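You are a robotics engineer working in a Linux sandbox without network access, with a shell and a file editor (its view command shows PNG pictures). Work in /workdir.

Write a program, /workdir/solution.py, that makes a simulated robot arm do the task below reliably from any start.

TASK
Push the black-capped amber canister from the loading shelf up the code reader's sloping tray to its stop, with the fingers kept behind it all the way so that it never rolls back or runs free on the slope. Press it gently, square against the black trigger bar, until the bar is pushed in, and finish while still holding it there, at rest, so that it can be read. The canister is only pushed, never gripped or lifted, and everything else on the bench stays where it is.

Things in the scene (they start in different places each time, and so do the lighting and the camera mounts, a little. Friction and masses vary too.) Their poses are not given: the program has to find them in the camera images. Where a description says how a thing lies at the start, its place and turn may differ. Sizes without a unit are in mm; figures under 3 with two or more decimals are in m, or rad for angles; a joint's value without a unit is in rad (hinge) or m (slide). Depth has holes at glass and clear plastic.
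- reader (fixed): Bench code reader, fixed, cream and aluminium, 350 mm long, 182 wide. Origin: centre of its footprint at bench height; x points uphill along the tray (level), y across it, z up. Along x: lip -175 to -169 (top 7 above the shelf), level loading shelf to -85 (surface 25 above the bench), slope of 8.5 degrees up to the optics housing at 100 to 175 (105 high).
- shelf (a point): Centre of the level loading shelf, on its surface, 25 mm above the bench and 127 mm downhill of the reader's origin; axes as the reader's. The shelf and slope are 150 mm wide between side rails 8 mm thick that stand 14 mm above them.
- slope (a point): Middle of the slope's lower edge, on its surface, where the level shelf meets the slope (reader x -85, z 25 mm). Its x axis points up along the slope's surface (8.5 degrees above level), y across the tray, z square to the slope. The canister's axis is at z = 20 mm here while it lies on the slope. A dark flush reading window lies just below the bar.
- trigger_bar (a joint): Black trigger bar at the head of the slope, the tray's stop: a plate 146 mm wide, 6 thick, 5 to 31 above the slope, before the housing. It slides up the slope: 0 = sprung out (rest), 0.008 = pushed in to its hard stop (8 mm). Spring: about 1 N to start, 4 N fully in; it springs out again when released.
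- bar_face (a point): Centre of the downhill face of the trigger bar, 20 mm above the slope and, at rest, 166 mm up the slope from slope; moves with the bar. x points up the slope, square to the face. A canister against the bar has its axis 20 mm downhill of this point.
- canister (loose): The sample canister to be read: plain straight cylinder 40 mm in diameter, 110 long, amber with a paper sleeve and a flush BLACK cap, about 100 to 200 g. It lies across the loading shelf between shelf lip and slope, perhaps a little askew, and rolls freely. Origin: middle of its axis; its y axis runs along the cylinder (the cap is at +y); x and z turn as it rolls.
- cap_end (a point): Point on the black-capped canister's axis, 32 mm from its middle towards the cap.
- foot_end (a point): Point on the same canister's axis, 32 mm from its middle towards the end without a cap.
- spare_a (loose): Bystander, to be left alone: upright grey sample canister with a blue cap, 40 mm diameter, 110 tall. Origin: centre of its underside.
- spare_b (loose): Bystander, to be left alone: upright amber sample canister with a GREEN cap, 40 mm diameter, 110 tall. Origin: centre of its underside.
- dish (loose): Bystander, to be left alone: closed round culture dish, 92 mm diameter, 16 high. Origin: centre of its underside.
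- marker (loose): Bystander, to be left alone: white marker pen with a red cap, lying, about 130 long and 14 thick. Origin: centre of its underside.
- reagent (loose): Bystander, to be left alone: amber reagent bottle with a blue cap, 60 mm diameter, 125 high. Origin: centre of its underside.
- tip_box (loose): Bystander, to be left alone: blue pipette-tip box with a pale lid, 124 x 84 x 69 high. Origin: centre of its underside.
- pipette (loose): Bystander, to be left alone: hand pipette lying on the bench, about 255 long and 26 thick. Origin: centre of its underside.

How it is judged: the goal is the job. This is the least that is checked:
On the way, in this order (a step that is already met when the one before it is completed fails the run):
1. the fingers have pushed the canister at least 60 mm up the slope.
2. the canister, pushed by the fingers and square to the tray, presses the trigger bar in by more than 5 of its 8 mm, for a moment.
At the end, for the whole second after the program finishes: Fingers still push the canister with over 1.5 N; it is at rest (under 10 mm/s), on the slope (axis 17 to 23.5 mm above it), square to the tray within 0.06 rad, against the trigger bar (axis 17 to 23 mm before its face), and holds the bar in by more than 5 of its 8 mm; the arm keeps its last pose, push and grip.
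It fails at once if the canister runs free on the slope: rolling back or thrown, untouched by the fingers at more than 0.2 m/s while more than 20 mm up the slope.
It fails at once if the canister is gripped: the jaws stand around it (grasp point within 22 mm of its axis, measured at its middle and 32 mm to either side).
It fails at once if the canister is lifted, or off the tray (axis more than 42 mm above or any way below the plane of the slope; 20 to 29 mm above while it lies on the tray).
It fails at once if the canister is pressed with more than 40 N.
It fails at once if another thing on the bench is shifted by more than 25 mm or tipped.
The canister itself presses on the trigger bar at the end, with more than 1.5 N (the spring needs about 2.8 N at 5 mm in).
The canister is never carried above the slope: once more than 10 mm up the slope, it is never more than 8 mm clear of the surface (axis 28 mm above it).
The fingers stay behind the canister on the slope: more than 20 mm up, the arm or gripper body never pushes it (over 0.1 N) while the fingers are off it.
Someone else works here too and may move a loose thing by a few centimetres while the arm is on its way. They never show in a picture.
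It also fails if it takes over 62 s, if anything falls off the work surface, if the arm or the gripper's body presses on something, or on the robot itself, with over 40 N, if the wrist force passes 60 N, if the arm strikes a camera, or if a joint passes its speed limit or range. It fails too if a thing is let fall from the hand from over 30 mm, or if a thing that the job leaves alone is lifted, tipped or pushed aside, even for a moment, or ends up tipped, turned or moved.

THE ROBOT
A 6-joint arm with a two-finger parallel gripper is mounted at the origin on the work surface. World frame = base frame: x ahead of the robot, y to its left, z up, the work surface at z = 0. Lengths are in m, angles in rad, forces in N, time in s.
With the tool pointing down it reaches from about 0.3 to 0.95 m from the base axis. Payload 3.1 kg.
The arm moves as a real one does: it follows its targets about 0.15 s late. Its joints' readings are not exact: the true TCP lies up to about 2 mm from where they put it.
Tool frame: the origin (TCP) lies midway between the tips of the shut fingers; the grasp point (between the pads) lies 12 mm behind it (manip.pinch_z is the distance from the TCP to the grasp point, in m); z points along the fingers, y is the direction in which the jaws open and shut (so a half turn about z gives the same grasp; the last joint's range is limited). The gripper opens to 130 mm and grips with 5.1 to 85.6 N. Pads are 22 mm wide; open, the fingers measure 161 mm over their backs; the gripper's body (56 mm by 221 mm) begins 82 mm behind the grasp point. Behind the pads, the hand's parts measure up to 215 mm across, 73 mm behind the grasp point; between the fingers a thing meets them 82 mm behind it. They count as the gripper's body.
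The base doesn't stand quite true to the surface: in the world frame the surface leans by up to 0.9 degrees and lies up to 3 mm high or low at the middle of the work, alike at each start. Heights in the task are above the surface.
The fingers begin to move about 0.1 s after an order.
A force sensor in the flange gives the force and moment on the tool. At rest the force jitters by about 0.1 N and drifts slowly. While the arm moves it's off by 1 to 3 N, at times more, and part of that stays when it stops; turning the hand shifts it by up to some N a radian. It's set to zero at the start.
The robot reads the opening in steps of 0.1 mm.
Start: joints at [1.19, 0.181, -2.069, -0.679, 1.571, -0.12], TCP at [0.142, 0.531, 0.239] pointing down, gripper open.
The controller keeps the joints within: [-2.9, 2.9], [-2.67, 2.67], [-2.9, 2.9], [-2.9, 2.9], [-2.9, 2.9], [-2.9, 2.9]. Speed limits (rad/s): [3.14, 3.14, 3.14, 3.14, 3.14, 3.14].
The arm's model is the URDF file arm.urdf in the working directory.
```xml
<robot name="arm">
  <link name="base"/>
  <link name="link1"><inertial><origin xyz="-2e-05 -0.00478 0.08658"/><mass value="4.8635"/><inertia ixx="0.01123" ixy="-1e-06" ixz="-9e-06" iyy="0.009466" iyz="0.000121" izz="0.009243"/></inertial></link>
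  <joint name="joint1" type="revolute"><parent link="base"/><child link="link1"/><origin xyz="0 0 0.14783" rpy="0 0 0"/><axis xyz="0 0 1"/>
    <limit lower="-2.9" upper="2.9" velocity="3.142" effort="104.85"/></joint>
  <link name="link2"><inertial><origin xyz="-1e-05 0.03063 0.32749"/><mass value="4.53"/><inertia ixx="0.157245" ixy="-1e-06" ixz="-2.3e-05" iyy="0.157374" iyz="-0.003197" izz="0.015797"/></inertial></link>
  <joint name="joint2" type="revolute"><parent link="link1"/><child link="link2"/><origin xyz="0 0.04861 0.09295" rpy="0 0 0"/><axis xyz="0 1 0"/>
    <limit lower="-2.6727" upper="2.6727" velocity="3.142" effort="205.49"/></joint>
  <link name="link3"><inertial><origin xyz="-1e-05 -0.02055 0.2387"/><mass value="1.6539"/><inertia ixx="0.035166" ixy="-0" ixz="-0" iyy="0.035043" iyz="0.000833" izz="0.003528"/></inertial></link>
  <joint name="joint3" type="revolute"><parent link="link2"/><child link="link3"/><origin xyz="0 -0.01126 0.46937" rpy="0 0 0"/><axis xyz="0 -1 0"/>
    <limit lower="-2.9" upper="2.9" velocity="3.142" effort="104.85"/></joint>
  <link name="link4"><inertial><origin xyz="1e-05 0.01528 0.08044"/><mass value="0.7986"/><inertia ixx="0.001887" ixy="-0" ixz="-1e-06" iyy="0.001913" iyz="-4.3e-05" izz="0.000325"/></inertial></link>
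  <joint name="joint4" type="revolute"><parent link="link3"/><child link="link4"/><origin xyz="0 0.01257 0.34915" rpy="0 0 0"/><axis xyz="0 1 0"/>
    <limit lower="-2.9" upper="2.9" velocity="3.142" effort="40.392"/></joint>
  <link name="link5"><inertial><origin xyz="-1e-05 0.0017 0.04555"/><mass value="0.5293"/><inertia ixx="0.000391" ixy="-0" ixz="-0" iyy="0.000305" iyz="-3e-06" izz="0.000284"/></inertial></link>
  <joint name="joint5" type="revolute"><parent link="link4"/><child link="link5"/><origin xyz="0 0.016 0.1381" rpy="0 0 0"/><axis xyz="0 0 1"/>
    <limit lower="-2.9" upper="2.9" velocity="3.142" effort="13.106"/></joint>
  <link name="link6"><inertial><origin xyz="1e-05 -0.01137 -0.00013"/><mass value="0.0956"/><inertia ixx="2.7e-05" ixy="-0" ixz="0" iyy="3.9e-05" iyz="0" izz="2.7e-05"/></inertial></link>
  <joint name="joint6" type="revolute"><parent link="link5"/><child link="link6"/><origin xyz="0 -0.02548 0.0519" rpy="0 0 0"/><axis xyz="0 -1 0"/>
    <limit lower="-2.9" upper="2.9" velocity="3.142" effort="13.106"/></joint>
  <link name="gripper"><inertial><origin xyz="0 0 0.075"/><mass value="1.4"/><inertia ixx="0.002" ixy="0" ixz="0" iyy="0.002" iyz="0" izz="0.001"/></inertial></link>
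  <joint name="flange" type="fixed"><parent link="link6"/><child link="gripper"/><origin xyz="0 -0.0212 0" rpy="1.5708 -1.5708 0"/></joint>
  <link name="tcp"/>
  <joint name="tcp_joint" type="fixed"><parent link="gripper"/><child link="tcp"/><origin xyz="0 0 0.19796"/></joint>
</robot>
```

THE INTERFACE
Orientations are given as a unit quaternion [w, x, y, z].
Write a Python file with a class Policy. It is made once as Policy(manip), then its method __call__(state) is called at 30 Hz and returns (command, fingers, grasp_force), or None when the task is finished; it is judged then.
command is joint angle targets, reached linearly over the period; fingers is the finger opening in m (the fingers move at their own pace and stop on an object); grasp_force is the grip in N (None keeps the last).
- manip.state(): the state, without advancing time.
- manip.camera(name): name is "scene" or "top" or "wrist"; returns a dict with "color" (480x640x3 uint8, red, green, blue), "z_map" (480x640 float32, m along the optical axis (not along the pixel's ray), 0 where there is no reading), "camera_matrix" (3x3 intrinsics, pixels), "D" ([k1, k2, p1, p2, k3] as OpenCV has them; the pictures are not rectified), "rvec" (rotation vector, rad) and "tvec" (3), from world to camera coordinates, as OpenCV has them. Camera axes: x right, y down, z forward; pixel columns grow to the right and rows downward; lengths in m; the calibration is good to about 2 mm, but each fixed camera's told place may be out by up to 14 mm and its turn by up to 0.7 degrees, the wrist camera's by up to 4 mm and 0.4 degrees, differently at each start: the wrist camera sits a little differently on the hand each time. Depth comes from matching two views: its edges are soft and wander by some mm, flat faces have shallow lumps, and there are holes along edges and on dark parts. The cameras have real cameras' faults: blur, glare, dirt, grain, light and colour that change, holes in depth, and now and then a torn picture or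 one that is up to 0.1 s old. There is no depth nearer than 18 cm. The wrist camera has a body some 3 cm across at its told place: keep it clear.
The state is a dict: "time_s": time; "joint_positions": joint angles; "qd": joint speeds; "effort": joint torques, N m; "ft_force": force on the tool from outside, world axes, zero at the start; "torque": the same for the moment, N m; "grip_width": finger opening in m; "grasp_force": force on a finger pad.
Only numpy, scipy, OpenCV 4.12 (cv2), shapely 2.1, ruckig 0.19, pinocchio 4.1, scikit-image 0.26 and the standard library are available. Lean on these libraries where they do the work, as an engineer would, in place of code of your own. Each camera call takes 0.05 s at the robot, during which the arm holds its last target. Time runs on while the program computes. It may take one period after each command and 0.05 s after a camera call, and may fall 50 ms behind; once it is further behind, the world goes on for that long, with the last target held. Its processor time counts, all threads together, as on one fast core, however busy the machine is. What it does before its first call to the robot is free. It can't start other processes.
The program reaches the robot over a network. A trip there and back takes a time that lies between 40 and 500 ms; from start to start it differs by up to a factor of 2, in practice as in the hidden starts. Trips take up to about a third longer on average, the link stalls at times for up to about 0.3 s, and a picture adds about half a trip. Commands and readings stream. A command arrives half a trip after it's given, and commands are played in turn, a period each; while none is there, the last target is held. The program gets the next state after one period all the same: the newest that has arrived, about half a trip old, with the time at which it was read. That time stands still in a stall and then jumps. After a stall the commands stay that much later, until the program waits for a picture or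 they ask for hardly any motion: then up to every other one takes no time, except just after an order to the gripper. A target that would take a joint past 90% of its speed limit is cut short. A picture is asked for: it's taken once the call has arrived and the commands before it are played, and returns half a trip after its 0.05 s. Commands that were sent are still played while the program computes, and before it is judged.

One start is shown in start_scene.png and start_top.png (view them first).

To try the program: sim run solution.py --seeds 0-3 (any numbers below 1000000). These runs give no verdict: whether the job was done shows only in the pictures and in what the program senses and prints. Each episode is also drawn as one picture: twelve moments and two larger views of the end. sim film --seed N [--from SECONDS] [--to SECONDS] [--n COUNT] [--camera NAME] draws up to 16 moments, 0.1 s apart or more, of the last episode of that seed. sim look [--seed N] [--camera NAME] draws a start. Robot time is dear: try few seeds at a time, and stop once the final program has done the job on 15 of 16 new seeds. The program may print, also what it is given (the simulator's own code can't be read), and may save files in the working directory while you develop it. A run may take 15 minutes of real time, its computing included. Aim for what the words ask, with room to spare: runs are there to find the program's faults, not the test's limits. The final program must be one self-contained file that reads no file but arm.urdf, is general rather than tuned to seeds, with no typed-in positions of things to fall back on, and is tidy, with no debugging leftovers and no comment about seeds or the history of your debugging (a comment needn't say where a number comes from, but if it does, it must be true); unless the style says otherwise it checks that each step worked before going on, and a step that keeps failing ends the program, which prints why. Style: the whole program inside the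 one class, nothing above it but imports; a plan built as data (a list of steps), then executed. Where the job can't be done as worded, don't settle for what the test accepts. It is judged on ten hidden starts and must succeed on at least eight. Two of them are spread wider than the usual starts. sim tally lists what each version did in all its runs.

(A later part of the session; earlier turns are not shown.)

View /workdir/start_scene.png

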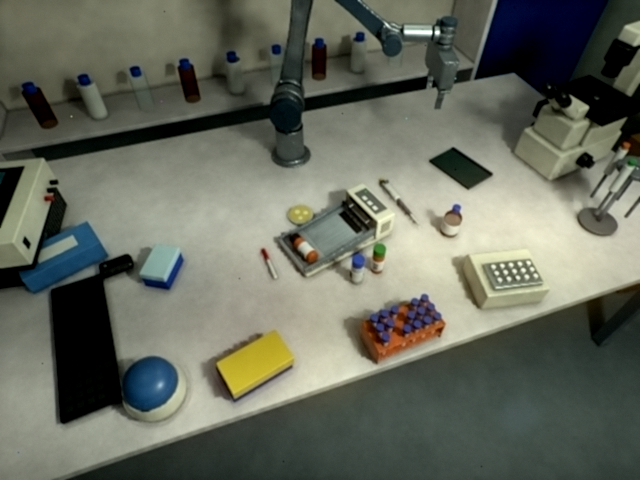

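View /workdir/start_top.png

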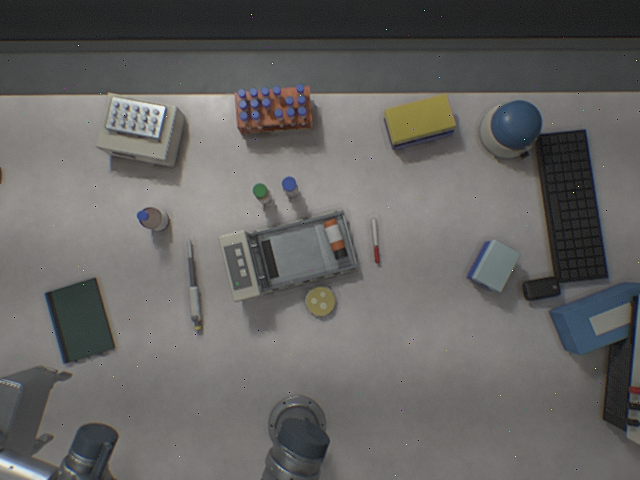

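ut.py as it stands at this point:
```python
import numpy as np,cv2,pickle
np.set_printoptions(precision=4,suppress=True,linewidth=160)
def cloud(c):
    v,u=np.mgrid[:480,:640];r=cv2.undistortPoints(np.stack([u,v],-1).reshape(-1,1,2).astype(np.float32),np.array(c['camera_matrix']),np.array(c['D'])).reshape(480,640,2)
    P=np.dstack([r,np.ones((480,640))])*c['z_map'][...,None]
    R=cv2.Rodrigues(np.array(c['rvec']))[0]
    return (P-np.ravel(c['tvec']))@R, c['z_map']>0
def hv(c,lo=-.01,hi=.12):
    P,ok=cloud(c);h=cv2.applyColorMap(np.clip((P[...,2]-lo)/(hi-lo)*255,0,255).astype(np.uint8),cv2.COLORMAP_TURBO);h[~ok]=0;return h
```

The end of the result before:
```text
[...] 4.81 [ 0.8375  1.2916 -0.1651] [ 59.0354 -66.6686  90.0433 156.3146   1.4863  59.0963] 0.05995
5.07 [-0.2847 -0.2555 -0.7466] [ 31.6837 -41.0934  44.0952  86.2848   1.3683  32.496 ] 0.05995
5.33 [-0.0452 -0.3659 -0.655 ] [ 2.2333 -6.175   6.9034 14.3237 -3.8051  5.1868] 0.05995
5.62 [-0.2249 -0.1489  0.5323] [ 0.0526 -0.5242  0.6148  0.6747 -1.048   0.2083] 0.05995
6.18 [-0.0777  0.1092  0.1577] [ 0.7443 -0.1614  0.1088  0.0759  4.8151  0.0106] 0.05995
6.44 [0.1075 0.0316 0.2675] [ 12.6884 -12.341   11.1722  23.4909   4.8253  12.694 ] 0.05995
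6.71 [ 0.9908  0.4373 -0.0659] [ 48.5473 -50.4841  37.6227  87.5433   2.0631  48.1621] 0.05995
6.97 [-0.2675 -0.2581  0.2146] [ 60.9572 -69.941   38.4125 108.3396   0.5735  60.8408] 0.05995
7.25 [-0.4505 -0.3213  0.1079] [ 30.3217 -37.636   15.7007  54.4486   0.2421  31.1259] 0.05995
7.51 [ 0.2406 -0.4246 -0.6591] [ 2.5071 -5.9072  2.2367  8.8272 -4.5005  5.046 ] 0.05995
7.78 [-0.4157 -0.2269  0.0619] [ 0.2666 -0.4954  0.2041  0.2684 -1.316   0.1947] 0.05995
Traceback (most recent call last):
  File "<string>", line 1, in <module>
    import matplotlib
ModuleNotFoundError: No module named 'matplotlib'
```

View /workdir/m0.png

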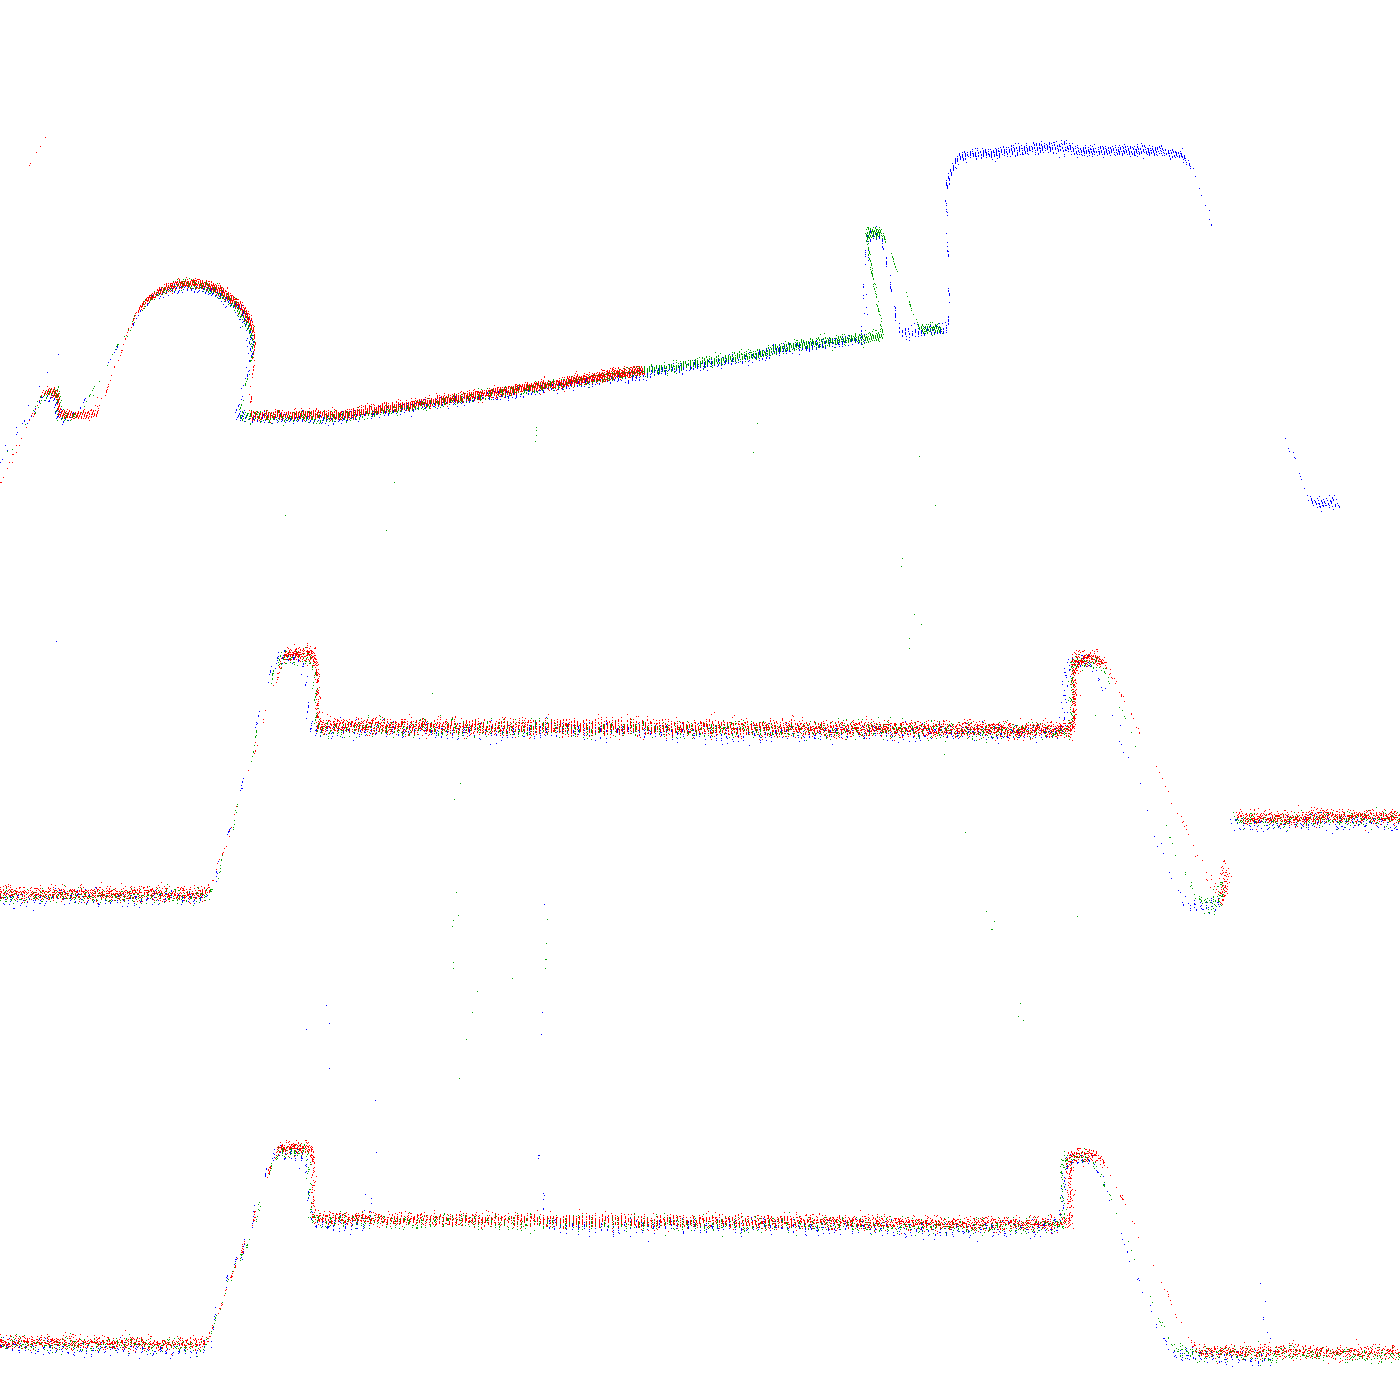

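```bash
cd /workdir; cat > solution.py <<'E'
import cv2
import numpy as np
import pinocchio as pin
import ruckig
from scipy.optimize import least_squares


class Policy:
    """Pushes the canister up the reader's tray and holds it against the trigger bar.

    The hand points down with its fingers spread across the tray, so that their two
    edges push the canister square. Places are in the reader's frame (x uphill, y
    across, z up from the bench), in m, unless a name says otherwise.
    """

    class StepFailed(Exception):
        """A step's check did not pass; the message says why."""

    PERIOD = 1 / 30
    JOINT_LIMITS = np.array([2.9, 2.67, 2.9, 2.9, 2.9, 2.9]) - 0.03
    HAND_DOWN = np.diag([1.0, -1.0, -1.0])

    # Reader and canister.
    HALF_LENGTH, HALF_WIDTH = 0.175, 0.087
    SHELF_Z, LIP_X, SLOPE_X, SLOPE = 0.025, -0.169, -0.085, np.radians(8.5)
    TRAY_HALF_WIDTH, RAIL_Y, RAIL_HEIGHT = 0.075, 0.079, 0.014
    HOUSING_X, HOUSING_Z = 0.100, 0.105
    BAR_UP_SLOPE, BAR_THICKNESS, BAR_HEIGHT, BAR_TRAVEL = 0.166, 0.006, 0.031, 0.008
    RADIUS, LENGTH = 0.020, 0.110

    # Hand.
    OPENING = 0.062
    FINGER_HALF_WIDTH = 0.011
    STAND_OFF = 0.013        # gap behind the canister when the fingers come down
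    HOVER_Z = 0.090          # tips clear of the canister, which stays in depth range
    TIP_OVER_LIP = 0.0145    # tip heights above the tray's surface
    TIP_OVER_SLOPE = 0.012
    MAX_OFF_CENTRE = 0.016   # keeps the fingers clear of the rails

    # Forces, N.
    BUMP_FORCE = 8.0
    STOP_FORCE = 7.0

    def __init__(self, manip):
        self.manip = manip
        self.model = pin.buildModelFromUrdf("arm.urdf")
        self.data = self.model.createData()
        self.tcp_frame = self.model.getFrameId("tcp")
        self.state = None
        self.target = None       # joint targets last sent
        self.reader = None       # reader's pose in the world
        self.canister = None     # (x, y, skew) of the canister's middle
        self.free_force = None   # force reading with nothing touched
        self.plan = [
            # name, action, arguments, tries
            ("find the reader", self.find_reader, {}, 4),
            ("go above the reader", self.go_above_reader, {"x": -0.035, "z": 0.27}, 1),
            ("measure the reader", self.measure_reader, {}, 4),
            ("put the fingers behind the canister", self.get_behind_canister, {}, 3),
            ("push onto the slope", self.push, {"up_slope": 0.015, "speed": 0.020}, 2),
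            ("push to mid slope", self.push, {"up_slope": 0.075, "speed": 0.030}, 2),
            ("push up to the bar", self.push, {"up_slope": 0.135, "speed": 0.030}, 2),
            ("press the bar in", self.press, {}, 2),
        ]
        self.runner = self.execute()

    def __call__(self, state):
        self.state = state
        if self.target is None:
            self.target = np.array(state["joint_positions"], float)
        try:
            next(self.runner)
        except StopIteration:
            return None
        return self.target, self.OPENING, None

    def execute(self):
        """Runs the plan. Actions are generators that yield once per control period."""
        for name, action, arguments, tries in self.plan:
            for attempt in range(1, tries + 1):
                try:
                    yield from action(**arguments)
                    break
                except self.StepFailed as reason:
                    print(f"{name}: try {attempt} of {tries} failed: {reason}")
            else:
                print(f"Stopped, holding the pose: could not {name}.")
                return
        print("Done: the canister is held against the bar.")

    def require(self, condition, reason):
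        if not condition:
            raise self.StepFailed(reason)

    # ------------------------------------------------------------------ steps

    def find_reader(self):
        """Rough pose of the reader, from the top camera."""
        yield
        points = self.cloud(self.manip.camera("top"))
        reach = np.hypot(points[:, 0], points[:, 1])
        points = points[(reach > 0.15) & (reach < 1.05) & (points[:, 0] > 0)]
        self.reader = self.match_reader(points, np.radians(np.arange(0, 360, 4)), cell=0.006)

    def go_above_reader(self, x, z):
        yield from self.move([x, 0, z], speed=0.35)

    def measure_reader(self):
        """Exact pose of the reader, from two wrist pictures that have to agree."""
        rough = self.reader
        yaw = np.arctan2(rough.rotation[1, 0], rough.rotation[0, 0])
        poses = []
        for _ in range(2):
            yield
            points = self.cloud(self.manip.camera("wrist"), stride=2)
            points = points[np.linalg.norm(points - rough.translation, axis=1) < 0.3]
            pose = self.match_reader(points, yaw + np.radians(np.arange(-8, 9, 2)), cell=0.004)
            poses.append(self.refine_reader(points, pose))
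        change = pin.log6(poses[0].actInv(poses[1]))
        self.require(np.linalg.norm(change.linear) < 0.002 and np.linalg.norm(change.angular) < 0.012,
                     "two pictures of the reader disagree")
        self.reader = pin.SE3.Interpolate(poses[0], poses[1], 0.5)

    def get_behind_canister(self):
        """Hovers until a fresh picture confirms the spot, then lowers the fingers onto it."""
        spot = self.tip()[:2] if self.tip()[2] < self.HOUSING_Z else np.array([-0.165, 0.0])
        yield from self.move([*spot, self.HOVER_Z], speed=0.15)
        previous = None
        for _ in range(5):
            self.canister = self.canister_from_depth(self.manip.camera("wrist"))
            x, y, skew = self.canister
            spot = np.array([x - self.RADIUS - self.FINGER_HALF_WIDTH - self.STAND_OFF
                             - abs(np.tan(skew)) * (self.OPENING / 2 + 0.012),
                             np.clip(y, -self.MAX_OFF_CENTRE, self.MAX_OFF_CENTRE)])
            if previous is not None and np.linalg.norm(spot - previous) < 0.003:
                break
            previous = spot
            yield from self.move([*spot, self.HOVER_Z], speed=0.08)
        else:
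            raise self.StepFailed("the canister does not lie still")
        yield from self.move([*spot, self.SHELF_Z + self.TIP_OVER_LIP], speed=0.03, guarded=True)
        yield from self.see_canister()
        self.require(self.gap() > -0.006, "the fingers are not behind the canister")
        self.require(abs(self.canister[1] - spot[1]) < 0.014, "the canister has moved aside")
        self.free_force = yield from self.mean_force()

    def push(self, up_slope, speed):
        """Pushes until the canister's axis is `up_slope` up the slope, and checks that it is."""
        x = self.axis_x(up_slope) - self.RADIUS - self.FINGER_HALF_WIDTH
        y = np.clip(self.canister[1], -self.MAX_OFF_CENTRE, self.MAX_OFF_CENTRE)
        yield from self.move(self.tip_on_tray(x, y), speed, guarded=True)
        yield from self.see_canister()
        self.require(abs(self.gap()) < 0.015, "the canister is not at the fingers")

    def press(self):
        y = self.tip(self.target)[1]
        x = self.tip(self.target)[0]
        base = yield from self.mean_force()
        end = x + self.axis_x(self.BAR_UP_SLOPE + self.BAR_TRAVEL - self.RADIUS) - self.canister[0] + 0.006
        while x < end and self.push_force(self.state["ft_force"] - base) < self.STOP_FORCE:
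            x += 0.002 * self.PERIOD
            self.target = self.solve_ik(self.hand_pose(self.tip_on_tray(x, y)), self.target)
            yield
        for _ in range(90):
            yield
        yield from self.see_canister()

    # --------------------------------------------------------------- geometry

    def surface_z(self, x):
        return self.SHELF_Z + np.maximum(x - self.SLOPE_X, 0) * np.tan(self.SLOPE)

    def axis_x(self, up_slope):
        """x of the canister's axis when it lies `up_slope` up the slope."""
        return self.SLOPE_X + up_slope * np.cos(self.SLOPE) - self.RADIUS * np.sin(self.SLOPE)

    def tip_on_tray(self, x, y):
        return np.array([x, y, self.surface_z(x) + self.TIP_OVER_SLOPE])

    def hand_pose(self, tip):
        return self.reader * pin.SE3(self.HAND_DOWN, np.array(tip, float))

    def tip(self, joints=None):
        """Place of the TCP, by default as measured."""
        joints = self.state["joint_positions"] if joints is None else joints
        return self.reader.actInv(self.solve_fk(joints).translation)

    def gap(self):
        """Distance from the fingers' front edges to the back of the canister."""
        return self.canister[0] - self.RADIUS - self.FINGER_HALF_WIDTH - self.tip()[0]

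    def push_force(self, force):
        """Part of a world force on the tool that resists pushing uphill."""
        return -force @ self.reader.rotation[:, 0]

    # ----------------------------------------------------------------- motion

    def solve_fk(self, joints):
        pin.framesForwardKinematics(self.model, self.data, np.asarray(joints, float))
        return self.data.oMf[self.tcp_frame].copy()

    def solve_ik(self, pose, joints):
        for _ in range(20):
            error = pin.log6(self.solve_fk(joints).actInv(pose)).vector
            if np.abs(error).max() < 1e-6:
                self.require(np.all(np.abs(joints) < self.JOINT_LIMITS), "a joint would leave its range")
                return joints
            jacobian = pin.computeFrameJacobian(self.model, self.data, joints, self.tcp_frame)
            joints = joints + np.linalg.lstsq(jacobian, error, rcond=1e-4)[0]
        raise self.StepFailed("the pose is out of reach")

    def line(self, tip, speed):
        """Joint targets, one per period, along a straight line from the last target."""
        start, goal = self.solve_fk(self.target), self.hand_pose(tip)
        shift = goal.translation - start.translation
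        turn = pin.log3(start.rotation.T @ goal.rotation)
        length = max(np.linalg.norm(shift), 0.4 * np.linalg.norm(turn), 1e-4)
        limits, profile = ruckig.InputParameter(1), ruckig.Trajectory(1)
        limits.current_position, limits.target_position = [0.0], [length]
        limits.max_velocity, limits.max_acceleration, limits.max_jerk = [speed], [2.5 * speed], [12 * speed]
        ruckig.Ruckig(1).calculate(limits, profile)
        path = [self.target]
        for time in np.arange(0, profile.duration, self.PERIOD) + self.PERIOD:
            share = profile.at_time(min(time, profile.duration))[0][0] / length
            pose = pin.SE3(start.rotation @ pin.exp3(share * turn), start.translation + share * shift)
            path.append(self.solve_ik(pose, path[-1]))
        return path[1:]

    def move(self, tip, speed, guarded=False):
        """Moves the TCP to `tip` and waits for it. A guarded move yields to an obstacle."""
        rest_force = np.array(self.state["ft_force"])
        path = self.line(tip, speed)
        for period in range(len(path) + round(3 / self.PERIOD)):
            self.target = path[min(period, len(path) - 1)]
            yield
            joints = np.array(self.state["joint_positions"])
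            if guarded and np.linalg.norm(self.state["ft_force"] - rest_force) > self.BUMP_FORCE:
                yield from self.move(self.tip(), speed=0.1)
                raise self.StepFailed("the hand met an obstacle")
            if (period >= len(path) and np.linalg.norm(self.tip(joints) - tip) < 0.003
                    and np.abs(self.state["qd"]).max() < 0.01):
                return
        raise self.StepFailed("the arm did not reach its target")

    def mean_force(self, periods=9):
        readings = []
        for _ in range(periods):
            yield
            readings.append(self.state["ft_force"])
        return np.mean(readings, axis=0)

    # ------------------------------------------------------------- perception

    @staticmethod
    def rays(picture, rows, columns):
        """Camera centre and world rays (of unit depth) through the given pixels."""
        pixels = np.stack([columns, rows], -1).astype(np.float32).reshape(-1, 1, 2)
        flat = cv2.undistortPoints(pixels, np.array(picture["camera_matrix"]), np.array(picture["D"]))
        rotation = cv2.Rodrigues(np.array(picture["rvec"], float))[0]
        return -np.ravel(picture["tvec"]) @ rotation, np.c_[flat[:, 0], np.ones(len(flat))] @ rotation

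    def cloud(self, picture, stride=1):
        """World points of a depth picture that are low enough to be things on the bench."""
        depth = picture["z_map"][::stride, ::stride]
        rows, columns = np.nonzero(depth > 0)
        self.require(len(rows) > 0.05 * depth.size, "the picture has no depth")
        centre, rays = self.rays(picture, rows * stride, columns * stride)
        points = centre + rays * depth[rows, columns, None]
        return points[(points[:, 2] > -0.05) & (points[:, 2] < 0.16)]

    @staticmethod
    def to_local(pose, points):
        return (points - pose.translation) @ pose.rotation

    def bench_frame(self, points):
        """The world frame, tilted and lifted onto the bench's surface."""
        self.require(len(points) > 2000, "too little of the bench is in view")
        sample = points[::len(points) // 2000]
        design = np.c_[sample[:, :2], np.ones(len(sample))]
        plane = np.array([0, 0, np.quantile(sample[:, 2], 0.25)])
        for tolerance in (0.015, 0.010, 0.006, 0.004, 0.004):
            near = np.abs(sample[:, 2] - design @ plane) < tolerance
            plane = np.linalg.lstsq(design[near], sample[near, 2], rcond=None)[0]
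        self.require(np.hypot(*plane[:2]) < 0.05, "no level bench in the picture")
        return pin.SE3(pin.exp3(np.array([plane[1], -plane[0], 0])), np.array([0, 0, plane[2]]))

    def reader_height(self, x, y):
        tray = self.surface_z(x) + self.RAIL_HEIGHT * (np.abs(y) > self.TRAY_HALF_WIDTH)
        inside = (np.abs(x) < self.HALF_LENGTH) & (np.abs(y) < self.HALF_WIDTH)
        return np.where(x > self.HOUSING_X, self.HOUSING_Z, tray) * inside

    def match_reader(self, points, yaws, cell):
        """Pose at which the reader's height profile best matches the points' height map."""
        bench = self.bench_frame(points)
        points = self.to_local(bench, points)
        half = round(0.23 / cell)
        corner = points[:, :2].min(0) - half * cell / 2
        index = np.round((points[:, :2] - corner) / cell).astype(int)
        heights = np.full(index.max(0) + half + 1, -1.0)
        np.maximum.at(heights, tuple(index.T), np.clip(points[:, 2], 0, 0.12))
        self.require(min(heights.shape) > 2 * half, "too little of the bench is in view")
        seen = (heights >= 0).astype(np.float32)
        heights = (heights * seen).astype(np.float32)

        def correlate(image, template):
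            return cv2.matchTemplate(image, template.astype(np.float32), cv2.TM_CCORR)

        u, v = np.mgrid[-half:half + 1, -half:half + 1] * cell
        matches = []
        for yaw in yaws:
            x, y = u * np.cos(yaw) + v * np.sin(yaw), v * np.cos(yaw) - u * np.sin(yaw)
            window = (np.abs(x) < self.HALF_LENGTH + 0.02) & (np.abs(y) < self.HALF_WIDTH + 0.02)
            profile = self.reader_height(x, y)
            count = correlate(seen, window)
            squares = (correlate(heights ** 2, window) - 2 * correlate(heights, profile)
                       + correlate(seen, profile ** 2))
            cost = np.where(count > 0.5 * window.sum(), squares / np.maximum(count, 1), np.inf)
            best = np.unravel_index(np.argmin(cost), cost.shape)
            matches.append((cost[best], yaw, *(corner + (np.array(best) + half) * cell)))
        cost, yaw, x, y = min(matches)
        self.require(cost < 0.022 ** 2, "nothing in the picture has the reader's shape")
        return bench * pin.SE3(pin.rpy.rpyToMatrix(0, 0, yaw), np.array([x, y, 0]))

    def refine_reader(self, points, pose):
        """Corrects a pose: y and yaw by the rails' tops, x by the bar's top, z by the slope."""
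        bar_x = (self.SLOPE_X + (self.BAR_UP_SLOPE + self.BAR_THICKNESS / 2) * np.cos(self.SLOPE)
                 - self.BAR_HEIGHT * np.sin(self.SLOPE))
        for window in (0.016, 0.010, 0.007, 0.007):
            x, y, z = self.to_local(pose, points).T
            above = z - self.surface_z(x)
            middle = np.abs(y) < 0.055
            slope = middle & (x > -0.05) & (x < 0.05)
            bar = middle & (np.abs(x - bar_x) < window) & (np.abs(above - self.BAR_HEIGHT) < 0.005)
            rail = ((np.abs(np.abs(y) - self.RAIL_Y) < window) & (x > -0.16) & (x < 0.06)
                    & (np.abs(above - self.RAIL_HEIGHT) < 0.004))
            rails = [rail & (y > 0), rail & (y < 0)]
            self.require(slope.sum() > 200 and bar.sum() > 15 and min(map(np.sum, rails)) > 40,
                         "the slope, the bar or a rail is not in view")
            yaw, across = np.mean([np.polyfit(x[side], y[side], 1) for side in rails], axis=0)
            along = np.median(x[bar]) - bar_x
            up = np.median(above[slope]) + along * np.tan(self.SLOPE)
            pose = pose * pin.SE3(pin.rpy.rpyToMatrix(0, 0, yaw), np.array([along, across, up]))
        return pose

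    def canister_from_depth(self, picture):
        """(x, y, skew) of the cylinder that stands out from the shelf."""
        points = self.to_local(self.reader, self.cloud(picture, stride=2))
        above = points[:, 2] - self.surface_z(points[:, 0])
        points = points[(np.abs(points[:, 1]) < self.TRAY_HALF_WIDTH + 0.003) & (points[:, 0] > -0.185)
                        & (points[:, 0] < -0.03) & (above > 1.4 * self.RADIUS) & (above < 2.3 * self.RADIUS)]
        self.require(len(points) > 300, "no canister on the shelf")

        def off_surface(axis):
            x, z, lean = axis
            ahead = (points[:, 0] - x + lean * points[:, 1]) / np.hypot(1, lean)
            return np.hypot(ahead, points[:, 2] - z) - self.RADIUS

        guess = [np.median(points[:, 0]), self.SHELF_Z + self.RADIUS, 0]
        fit = least_squares(off_surface, guess, loss="soft_l1", f_scale=0.001)
        x, z, lean = fit.x
        fits = np.abs(fit.fun) < 0.003
        self.require(fits.mean() > 0.7 and abs(z - self.surface_z(x) - self.RADIUS) < 0.004,
                     "the thing on the shelf is not a lying canister")
        ends = np.quantile(points[fits, 1], [0.01, 0.99])
        self.require(abs(np.ptp(ends) - self.LENGTH) < 0.015, "the canister is not wholly in view")
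        return np.array([x - lean * ends.mean(), ends.mean(), np.arctan(lean)])

    def see_canister(self):
        """Updates the canister's place from up close, where there is no depth."""
        for tries_left in (2, 1, 0):
            try:
                self.canister = self.canister_from_colour(self.manip.camera("wrist"))
                return
            except self.StepFailed:
                if not tries_left:
                    raise
            yield

    def canister_from_colour(self, picture):
        return np.array([self.tip()[0] + 0.031, self.canister[1], 0])
E
cat > mkdev.sh <<'E'
# development build: solution + logging subclass
cat solution.py > dev.py
cat >> dev.py <<'X'

import pickle, time, os
_P = Policy
class _M:
    def __init__(s, m, pol): s.m = m; s.pol = pol
    def camera(s, n):
        p = s.m.camera(n); s.pol.pics.append(dict(p, name=n, st=s.pol.state, reader=None if s.pol.reader is None else s.pol.reader.homogeneous, can=s.pol.canister)); return p
    def __getattr__(s, a): return getattr(s.m, a)
class Policy(_P):
    def __init__(s, m):
        s.pics = []; s.log = []
        super().__init__(_M(m, s))
    def canister_from_depth(s, p):
        c = super().canister_from_depth(p); print('depth', round(s.state['time_s'],1), np.round(c*1e3,1)); return c
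    def canister_from_colour(s, p):
        c = super().canister_from_colour(p); t=s.tip(); print('colour', round(s.state['time_s'],1), np.round(c*1e3,1), 'tip', np.round(t*1e3,1), 'gap', round((c[0]-t[0]-.031)*1e3,1)); return c
    def __call__(s, st):
        r = super().__call__(st)
        if s.reader is not None: s.log.append((st['time_s'], *s.tip(s.target), *s.tip(), *(st['ft_force'] @ s.reader.rotation), *(st['torque'] @ s.reader.rotation)))
        if r is None:
            tag = '%04d_%04d' % tuple(np.abs(s.reader.translation[:2]*1e4)) if s.reader is not None else 'none'
            f = 'data/r_%d_%s.pkl' % (time.time(), tag); print(f, 'yaw', None if s.reader is None else pin.rpy.matrixToRpy(s.reader.rotation).round(3))
            pickle.dump(dict(pics=s.pics, log=np.array(s.log), reader=None if s.reader is None else s.reader.homogeneous), open(f, 'wb'))
        return r
X
E
sh mkdev.sh
python - <<'E'
from ut import *
import glob,time,pinocchio as pin
from solution import Policy
for f in sorted(glob.glob('data/p1_*')):
    d=pickle.load(open(f,'rb'));p=Policy(None)
    class M:
        def camera(s,n): return d['top' if n=='top' else 'hi']
    p.manip=M()
    for g in(p.find_reader,p.measure_reader):
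        t=time.process_time();list(g());print(p.reader.translation,pin.rpy.matrixToRpy(p.reader.rotation),time.process_time()-t)
    r=p.refine_reader(p.cloud(d['mid'],2),p.reader) if f.endswith('74.pkl') else p.reader;print(p.reader.actInv(r).translation,pin.rpy.matrixToRpy(r.rotation))
    t=time.process_time();print(p.canister_from_depth(d['lo']),time.process_time()-t)
E
```

```text
[ 0.69   -0.7867 -0.0123] [ 0.0144 -0.0046 -0.    ] 0.8218440920000001
Traceback (most recent call last):
  File "<stdin>", line 10, in <module>
  File "/workdir/solution.py", line 117, in measure_reader
    pose = self.match_reader(points, yaw + np.radians(np.arange(-8, 9, 2)), cell=0.004)
  File "/workdir/solution.py", line 294, in match_reader
    bench = self.bench_frame(points)
  File "/workdir/solution.py", line 277, in bench_frame
    self.require(len(points) > 2000, "too little of the bench is in view")
    ~~~~~~~~~~~~^^^^^^^^^^^^^^^^^^^^^^^^^^^^^^^^^^^^^^^^^^^^^^^^^^^^^^^^^^
  File "/workdir/solution.py", line 93, in require
    raise self.StepFailed(reason)
solution.Policy.StepFailed: too little of the bench is in view
```

```bash
cd /workdir; cat > t1.py <<'E'
from ut import *
import glob,time,pinocchio as pin
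src=open('solution.py').read().replace("cost, yaw, x, y = min(matches)","cost, yaw, x, y = min(matches); print('cost',cost**.5, min([m for m in matches if np.hypot(m[2]-x,m[3]-y)>.1]+[(9,)])[0]**.5)")
exec(src)
for f in sorted(glob.glob('data/p1_*')):
    d=pickle.load(open(f,'rb'));p=Policy(None)
    class M:
        def camera(s,n): return d['top' if n=='top' else 'hi']
    p.manip=M()
    for g in(p.find_reader,p.measure_reader):
        t=time.process_time();list(g());print(p.reader.translation,pin.rpy.matrixToRpy(p.reader.rotation),time.process_time()-t)
    r=p.refine_reader(p.cloud(d['mid'],2),p.reader) if f.endswith('74.pkl') else p.reader;print(p.reader.actInv(r).translation,pin.rpy.matrixToRpy(r.rotation))
    t=time.process_time();print(p.canister_from_depth(d['lo']),time.process_time()-t)
E
sed -i 's/cell=0.006)/cell=0.006, cover=0.85)/; s/cell=0.004)/cell=0.004, cover=0.6)/; s/yaws, cell):/yaws, cell, cover):/; s/count > 0.5 \* window/count > cover * window/' solution.py; python t1.py
```

```text
cost 0.017826334 0.02791869
[ 0.534   0.0232 -0.0013] [-0.0088 -0.0123  1.885 ] 0.8039407569999999
cost 0.019083526 3.0
cost 0.019083526 3.0
[ 0.5408 -0.0036 -0.0004] [-0.0075  0.0008  1.8987] 0.14301688
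[-0.0004  0.0004  0.0005] [-0.0075  0.0009  1.8998]
[-0.13   -0.0005 -0.0204] 0.012251389000000001
cost 0.020040346 0.028260963
[0.6359 0.0158 0.0063] [-0.01   -0.0104  1.2567] 0.78988792
cost 0.01638567 3.0
cost 0.01638567 3.0
[0.6203 0.006  0.0023] [-0.01   -0.0059  1.2944] 0.137945706
[0. 0. 0.] [-0.01   -0.0059  1.2944]
[-0.1251  0.0061 -0.1077] 0.012024879000000155
```

```bash
cd /workdir; python - <<'E'
s=open('solution.py').read()
old=s[s.index("        heights = np.full(index.max(0)"):s.index("        def correlate")]
new='''        total, hits = np.zeros((2, *(index.max(0) + half + 1)))
        np.add.at(total, tuple(index.T), np.clip(points[:, 2], 0, 0.12))
        np.add.at(hits, tuple(index.T), 1)
        self.require(min(hits.shape) > 2 * half, "too little of the bench is in view")
        seen = (hits > 0).astype(np.float32)
        heights = (total / np.maximum(hits, 1)).astype(np.float32)

'''
s=s.replace(old,new)
old=s[s.index("        inside = (np.abs(x) < self.HALF_LENGTH)"):s.index("    def match_reader")]
new='''        tray = tray * (np.abs(y) < self.TRAY_HALF_WIDTH + self.RAIL_WIDTH)
        housing = self.HOUSING_Z * (np.abs(y) < self.HALF_WIDTH)
        return np.where(x > self.HOUSING_X, housing, tray) * (np.abs(x) < self.HALF_LENGTH)

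'''
s=s.replace(old,new).replace("0.175, 0.087","0.175, 0.091").replace("RAIL_Y, RAIL_HEIGHT = 0.075, 0.079","RAIL_WIDTH, RAIL_HEIGHT = 0.075, 0.008")
s=s.replace("np.abs(np.abs(y) - self.RAIL_Y)","np.abs(np.abs(y) - rail_y)").replace("        for window in (0.016","        rail_y = self.TRAY_HALF_WIDTH + self.RAIL_WIDTH / 2\n        for window in (0.016")
s=s.replace("SHELF_Z, LIP_X, SLOPE_X, SLOPE = 0.025, -0.169, ","SHELF_Z, SLOPE_X, SLOPE = 0.025, ")
open('solution.py','w').write(s)
E
python t1.py; cat >> t1.py <<'E'
    c=d['lo'];P,ok=cloud(c);L=p.to_local(p.reader,P);can=p.canister_from_depth(c)
    hsv=cv2.cvtColor(c['color'],cv2.COLOR_RGB2HSV)
    m=ok&(L[...,2]>.055)&(L[...,2]<.07)&(abs(L[...,1])<.075)
    for y in np.arange(-56,57,4):
        k=m&(abs((L[...,1]-can[1])*1e3-y)<2)
        if k.any():print(y,np.median(hsv[k],0),np.median(c['color'][k],0))
E
python t1.py | grep -E '^-?[0-9]+ '
```

```text
cost 0.013815602 0.025917972
[ 0.534   0.0232 -0.0013] [-0.0088 -0.0123  1.885 ] 0.822816934
cost 0.015926618 3.0
cost 0.015926618 3.0
[ 0.5408 -0.0036 -0.0004] [-0.0075  0.0008  1.8987] 0.14778537400000014
[-0.0004  0.0004  0.0005] [-0.0075  0.0009  1.8998]
[-0.13   -0.0005 -0.0204] 0.013130870999999988
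cost 0.01640682 0.02621504
[0.6359 0.0158 0.0063] [-0.01   -0.0104  1.2567] 0.759947205
cost 0.013371975 3.0
cost 0.013371975 3.0
[0.6203 0.006  0.0023] [-0.01   -0.0059  1.2944] 0.14294825000000033
[0. 0. 0.] [-0.01   -0.0059  1.2944]
[-0.1251  0.0061 -0.1077] 0.01138192899999968
-56 [  8. 111. 120.] [120.  84.  69.]
-52 [ 10. 143. 149.] [149.  92.  64.]
-48 [ 10. 146. 151.] [151.  93.  63.]
-44 [ 10. 147. 152.] [152.  93.  63.]
-40 [ 10. 143. 147.] [147.  92.  65.]
-36 [ 18.  18. 157.] [157. 149. 140.]
-32 [ 19.  17. 178.] [178. 173. 166.]
-28 [ 18.  18. 177.] [177. 172. 165.]
-24 [ 17.  19. 179.] [179. 173. 166.]
-20 [ 17.  20. 179.] [179. 173. 164.]
-16 [ 17.  21. 180.] [180. 174. 165.]
-12 [ 17.   21.  178.5] [178.5 172.  164. ]
-8 [ 17.  21. 179.] [179. 172. 164.]
-4 [ 18.  20. 180.] [180. 174. 165.]
0 [ 19.  19. 180.] [180. 174. 166.]
4 [ 19.  19. 180.] [180. 171. 162.]
8 [ 11.  133.  156.5] [156.5 100.   73. ]
12 [ 11. 151. 154.] [154.  95.  62.]
16 [ 11. 150. 152.] [152.  94.  62.]
20 [ 10.  150.  151.5] [151.5  94.   61. ]
24 [ 10. 150. 150.] [150.  93.  61.]
28 [ 10.  140.  127.5] [127.5  82.   58. ]
32 [13. 19. 52.] [52. 48. 46.]
36 [16.5 11.  52. ] [52. 51. 50.]
40 [30.  8. 51.] [51. 51. 50.]
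44 [30.  8. 51.] [51.  50.5 49. ]
48 [30.  9. 50.] [50. 50. 49.]
52 [30.  9. 52.] [50.5 51.  50. ]
56 [98. 16. 63.] [60. 63. 62.]
-56 [ 10. 129. 155.] [155.  111.5  80. ]
-52 [ 10. 146. 180.] [180. 112.  75.]
-48 [ 10. 151. 182.] [182. 111.  74.]
-44 [ 10.  151.  182.5] [182.5 110.   73. ]
-40 [ 10. 146. 180.] [180. 110.  75.]
-36 [ 20.  37. 184.] [184. 171. 153.]
-32 [ 22.  34. 197.] [197.  190.  170.5]
-28 [ 22.  34. 198.] [198. 191. 172.]
-24 [ 23.  34. 197.] [197. 190. 171.]
-20 [ 23.  33. 198.] [198. 192. 172.]
-16 [ 23.  31. 199.] [199. 193. 174.]
-12 [ 23.  29. 195.] [195. 190. 173.]
-8 [ 23.  29. 195.] [195. 189. 173.]
-4 [ 23.   28.  191.5] [191.5 186.5 170. ]
0 [ 23.  28. 194.] [194. 188. 172.]
4 [ 22.  30. 188.] [188.  174.5 156. ]
8 [ 10. 118. 175.] [175. 120.  91.]
12 [ 10. 124. 175.] [175. 109.  81.]
16 [ 10. 132. 175.] [175. 109.  78.]
20 [ 10. 137. 172.] [172. 107.  77.]
24 [ 10. 135. 170.] [170. 107.  77.]
28 [  9. 113. 132.] [132.  92.  74.]
32 [21. 13. 75.] [75. 73. 70.]
36 [24. 10. 77.] [77. 77. 74.]
40 [30.  9. 78.] [78. 78. 76.]
44 [30.  7. 80.] [80. 80. 78.]
48 [30.  7. 82.] [81. 82. 80.]
52 [60.  6. 83.] [82. 83. 82.]
56 [90.  6. 88.] [86. 88. 88.]
```

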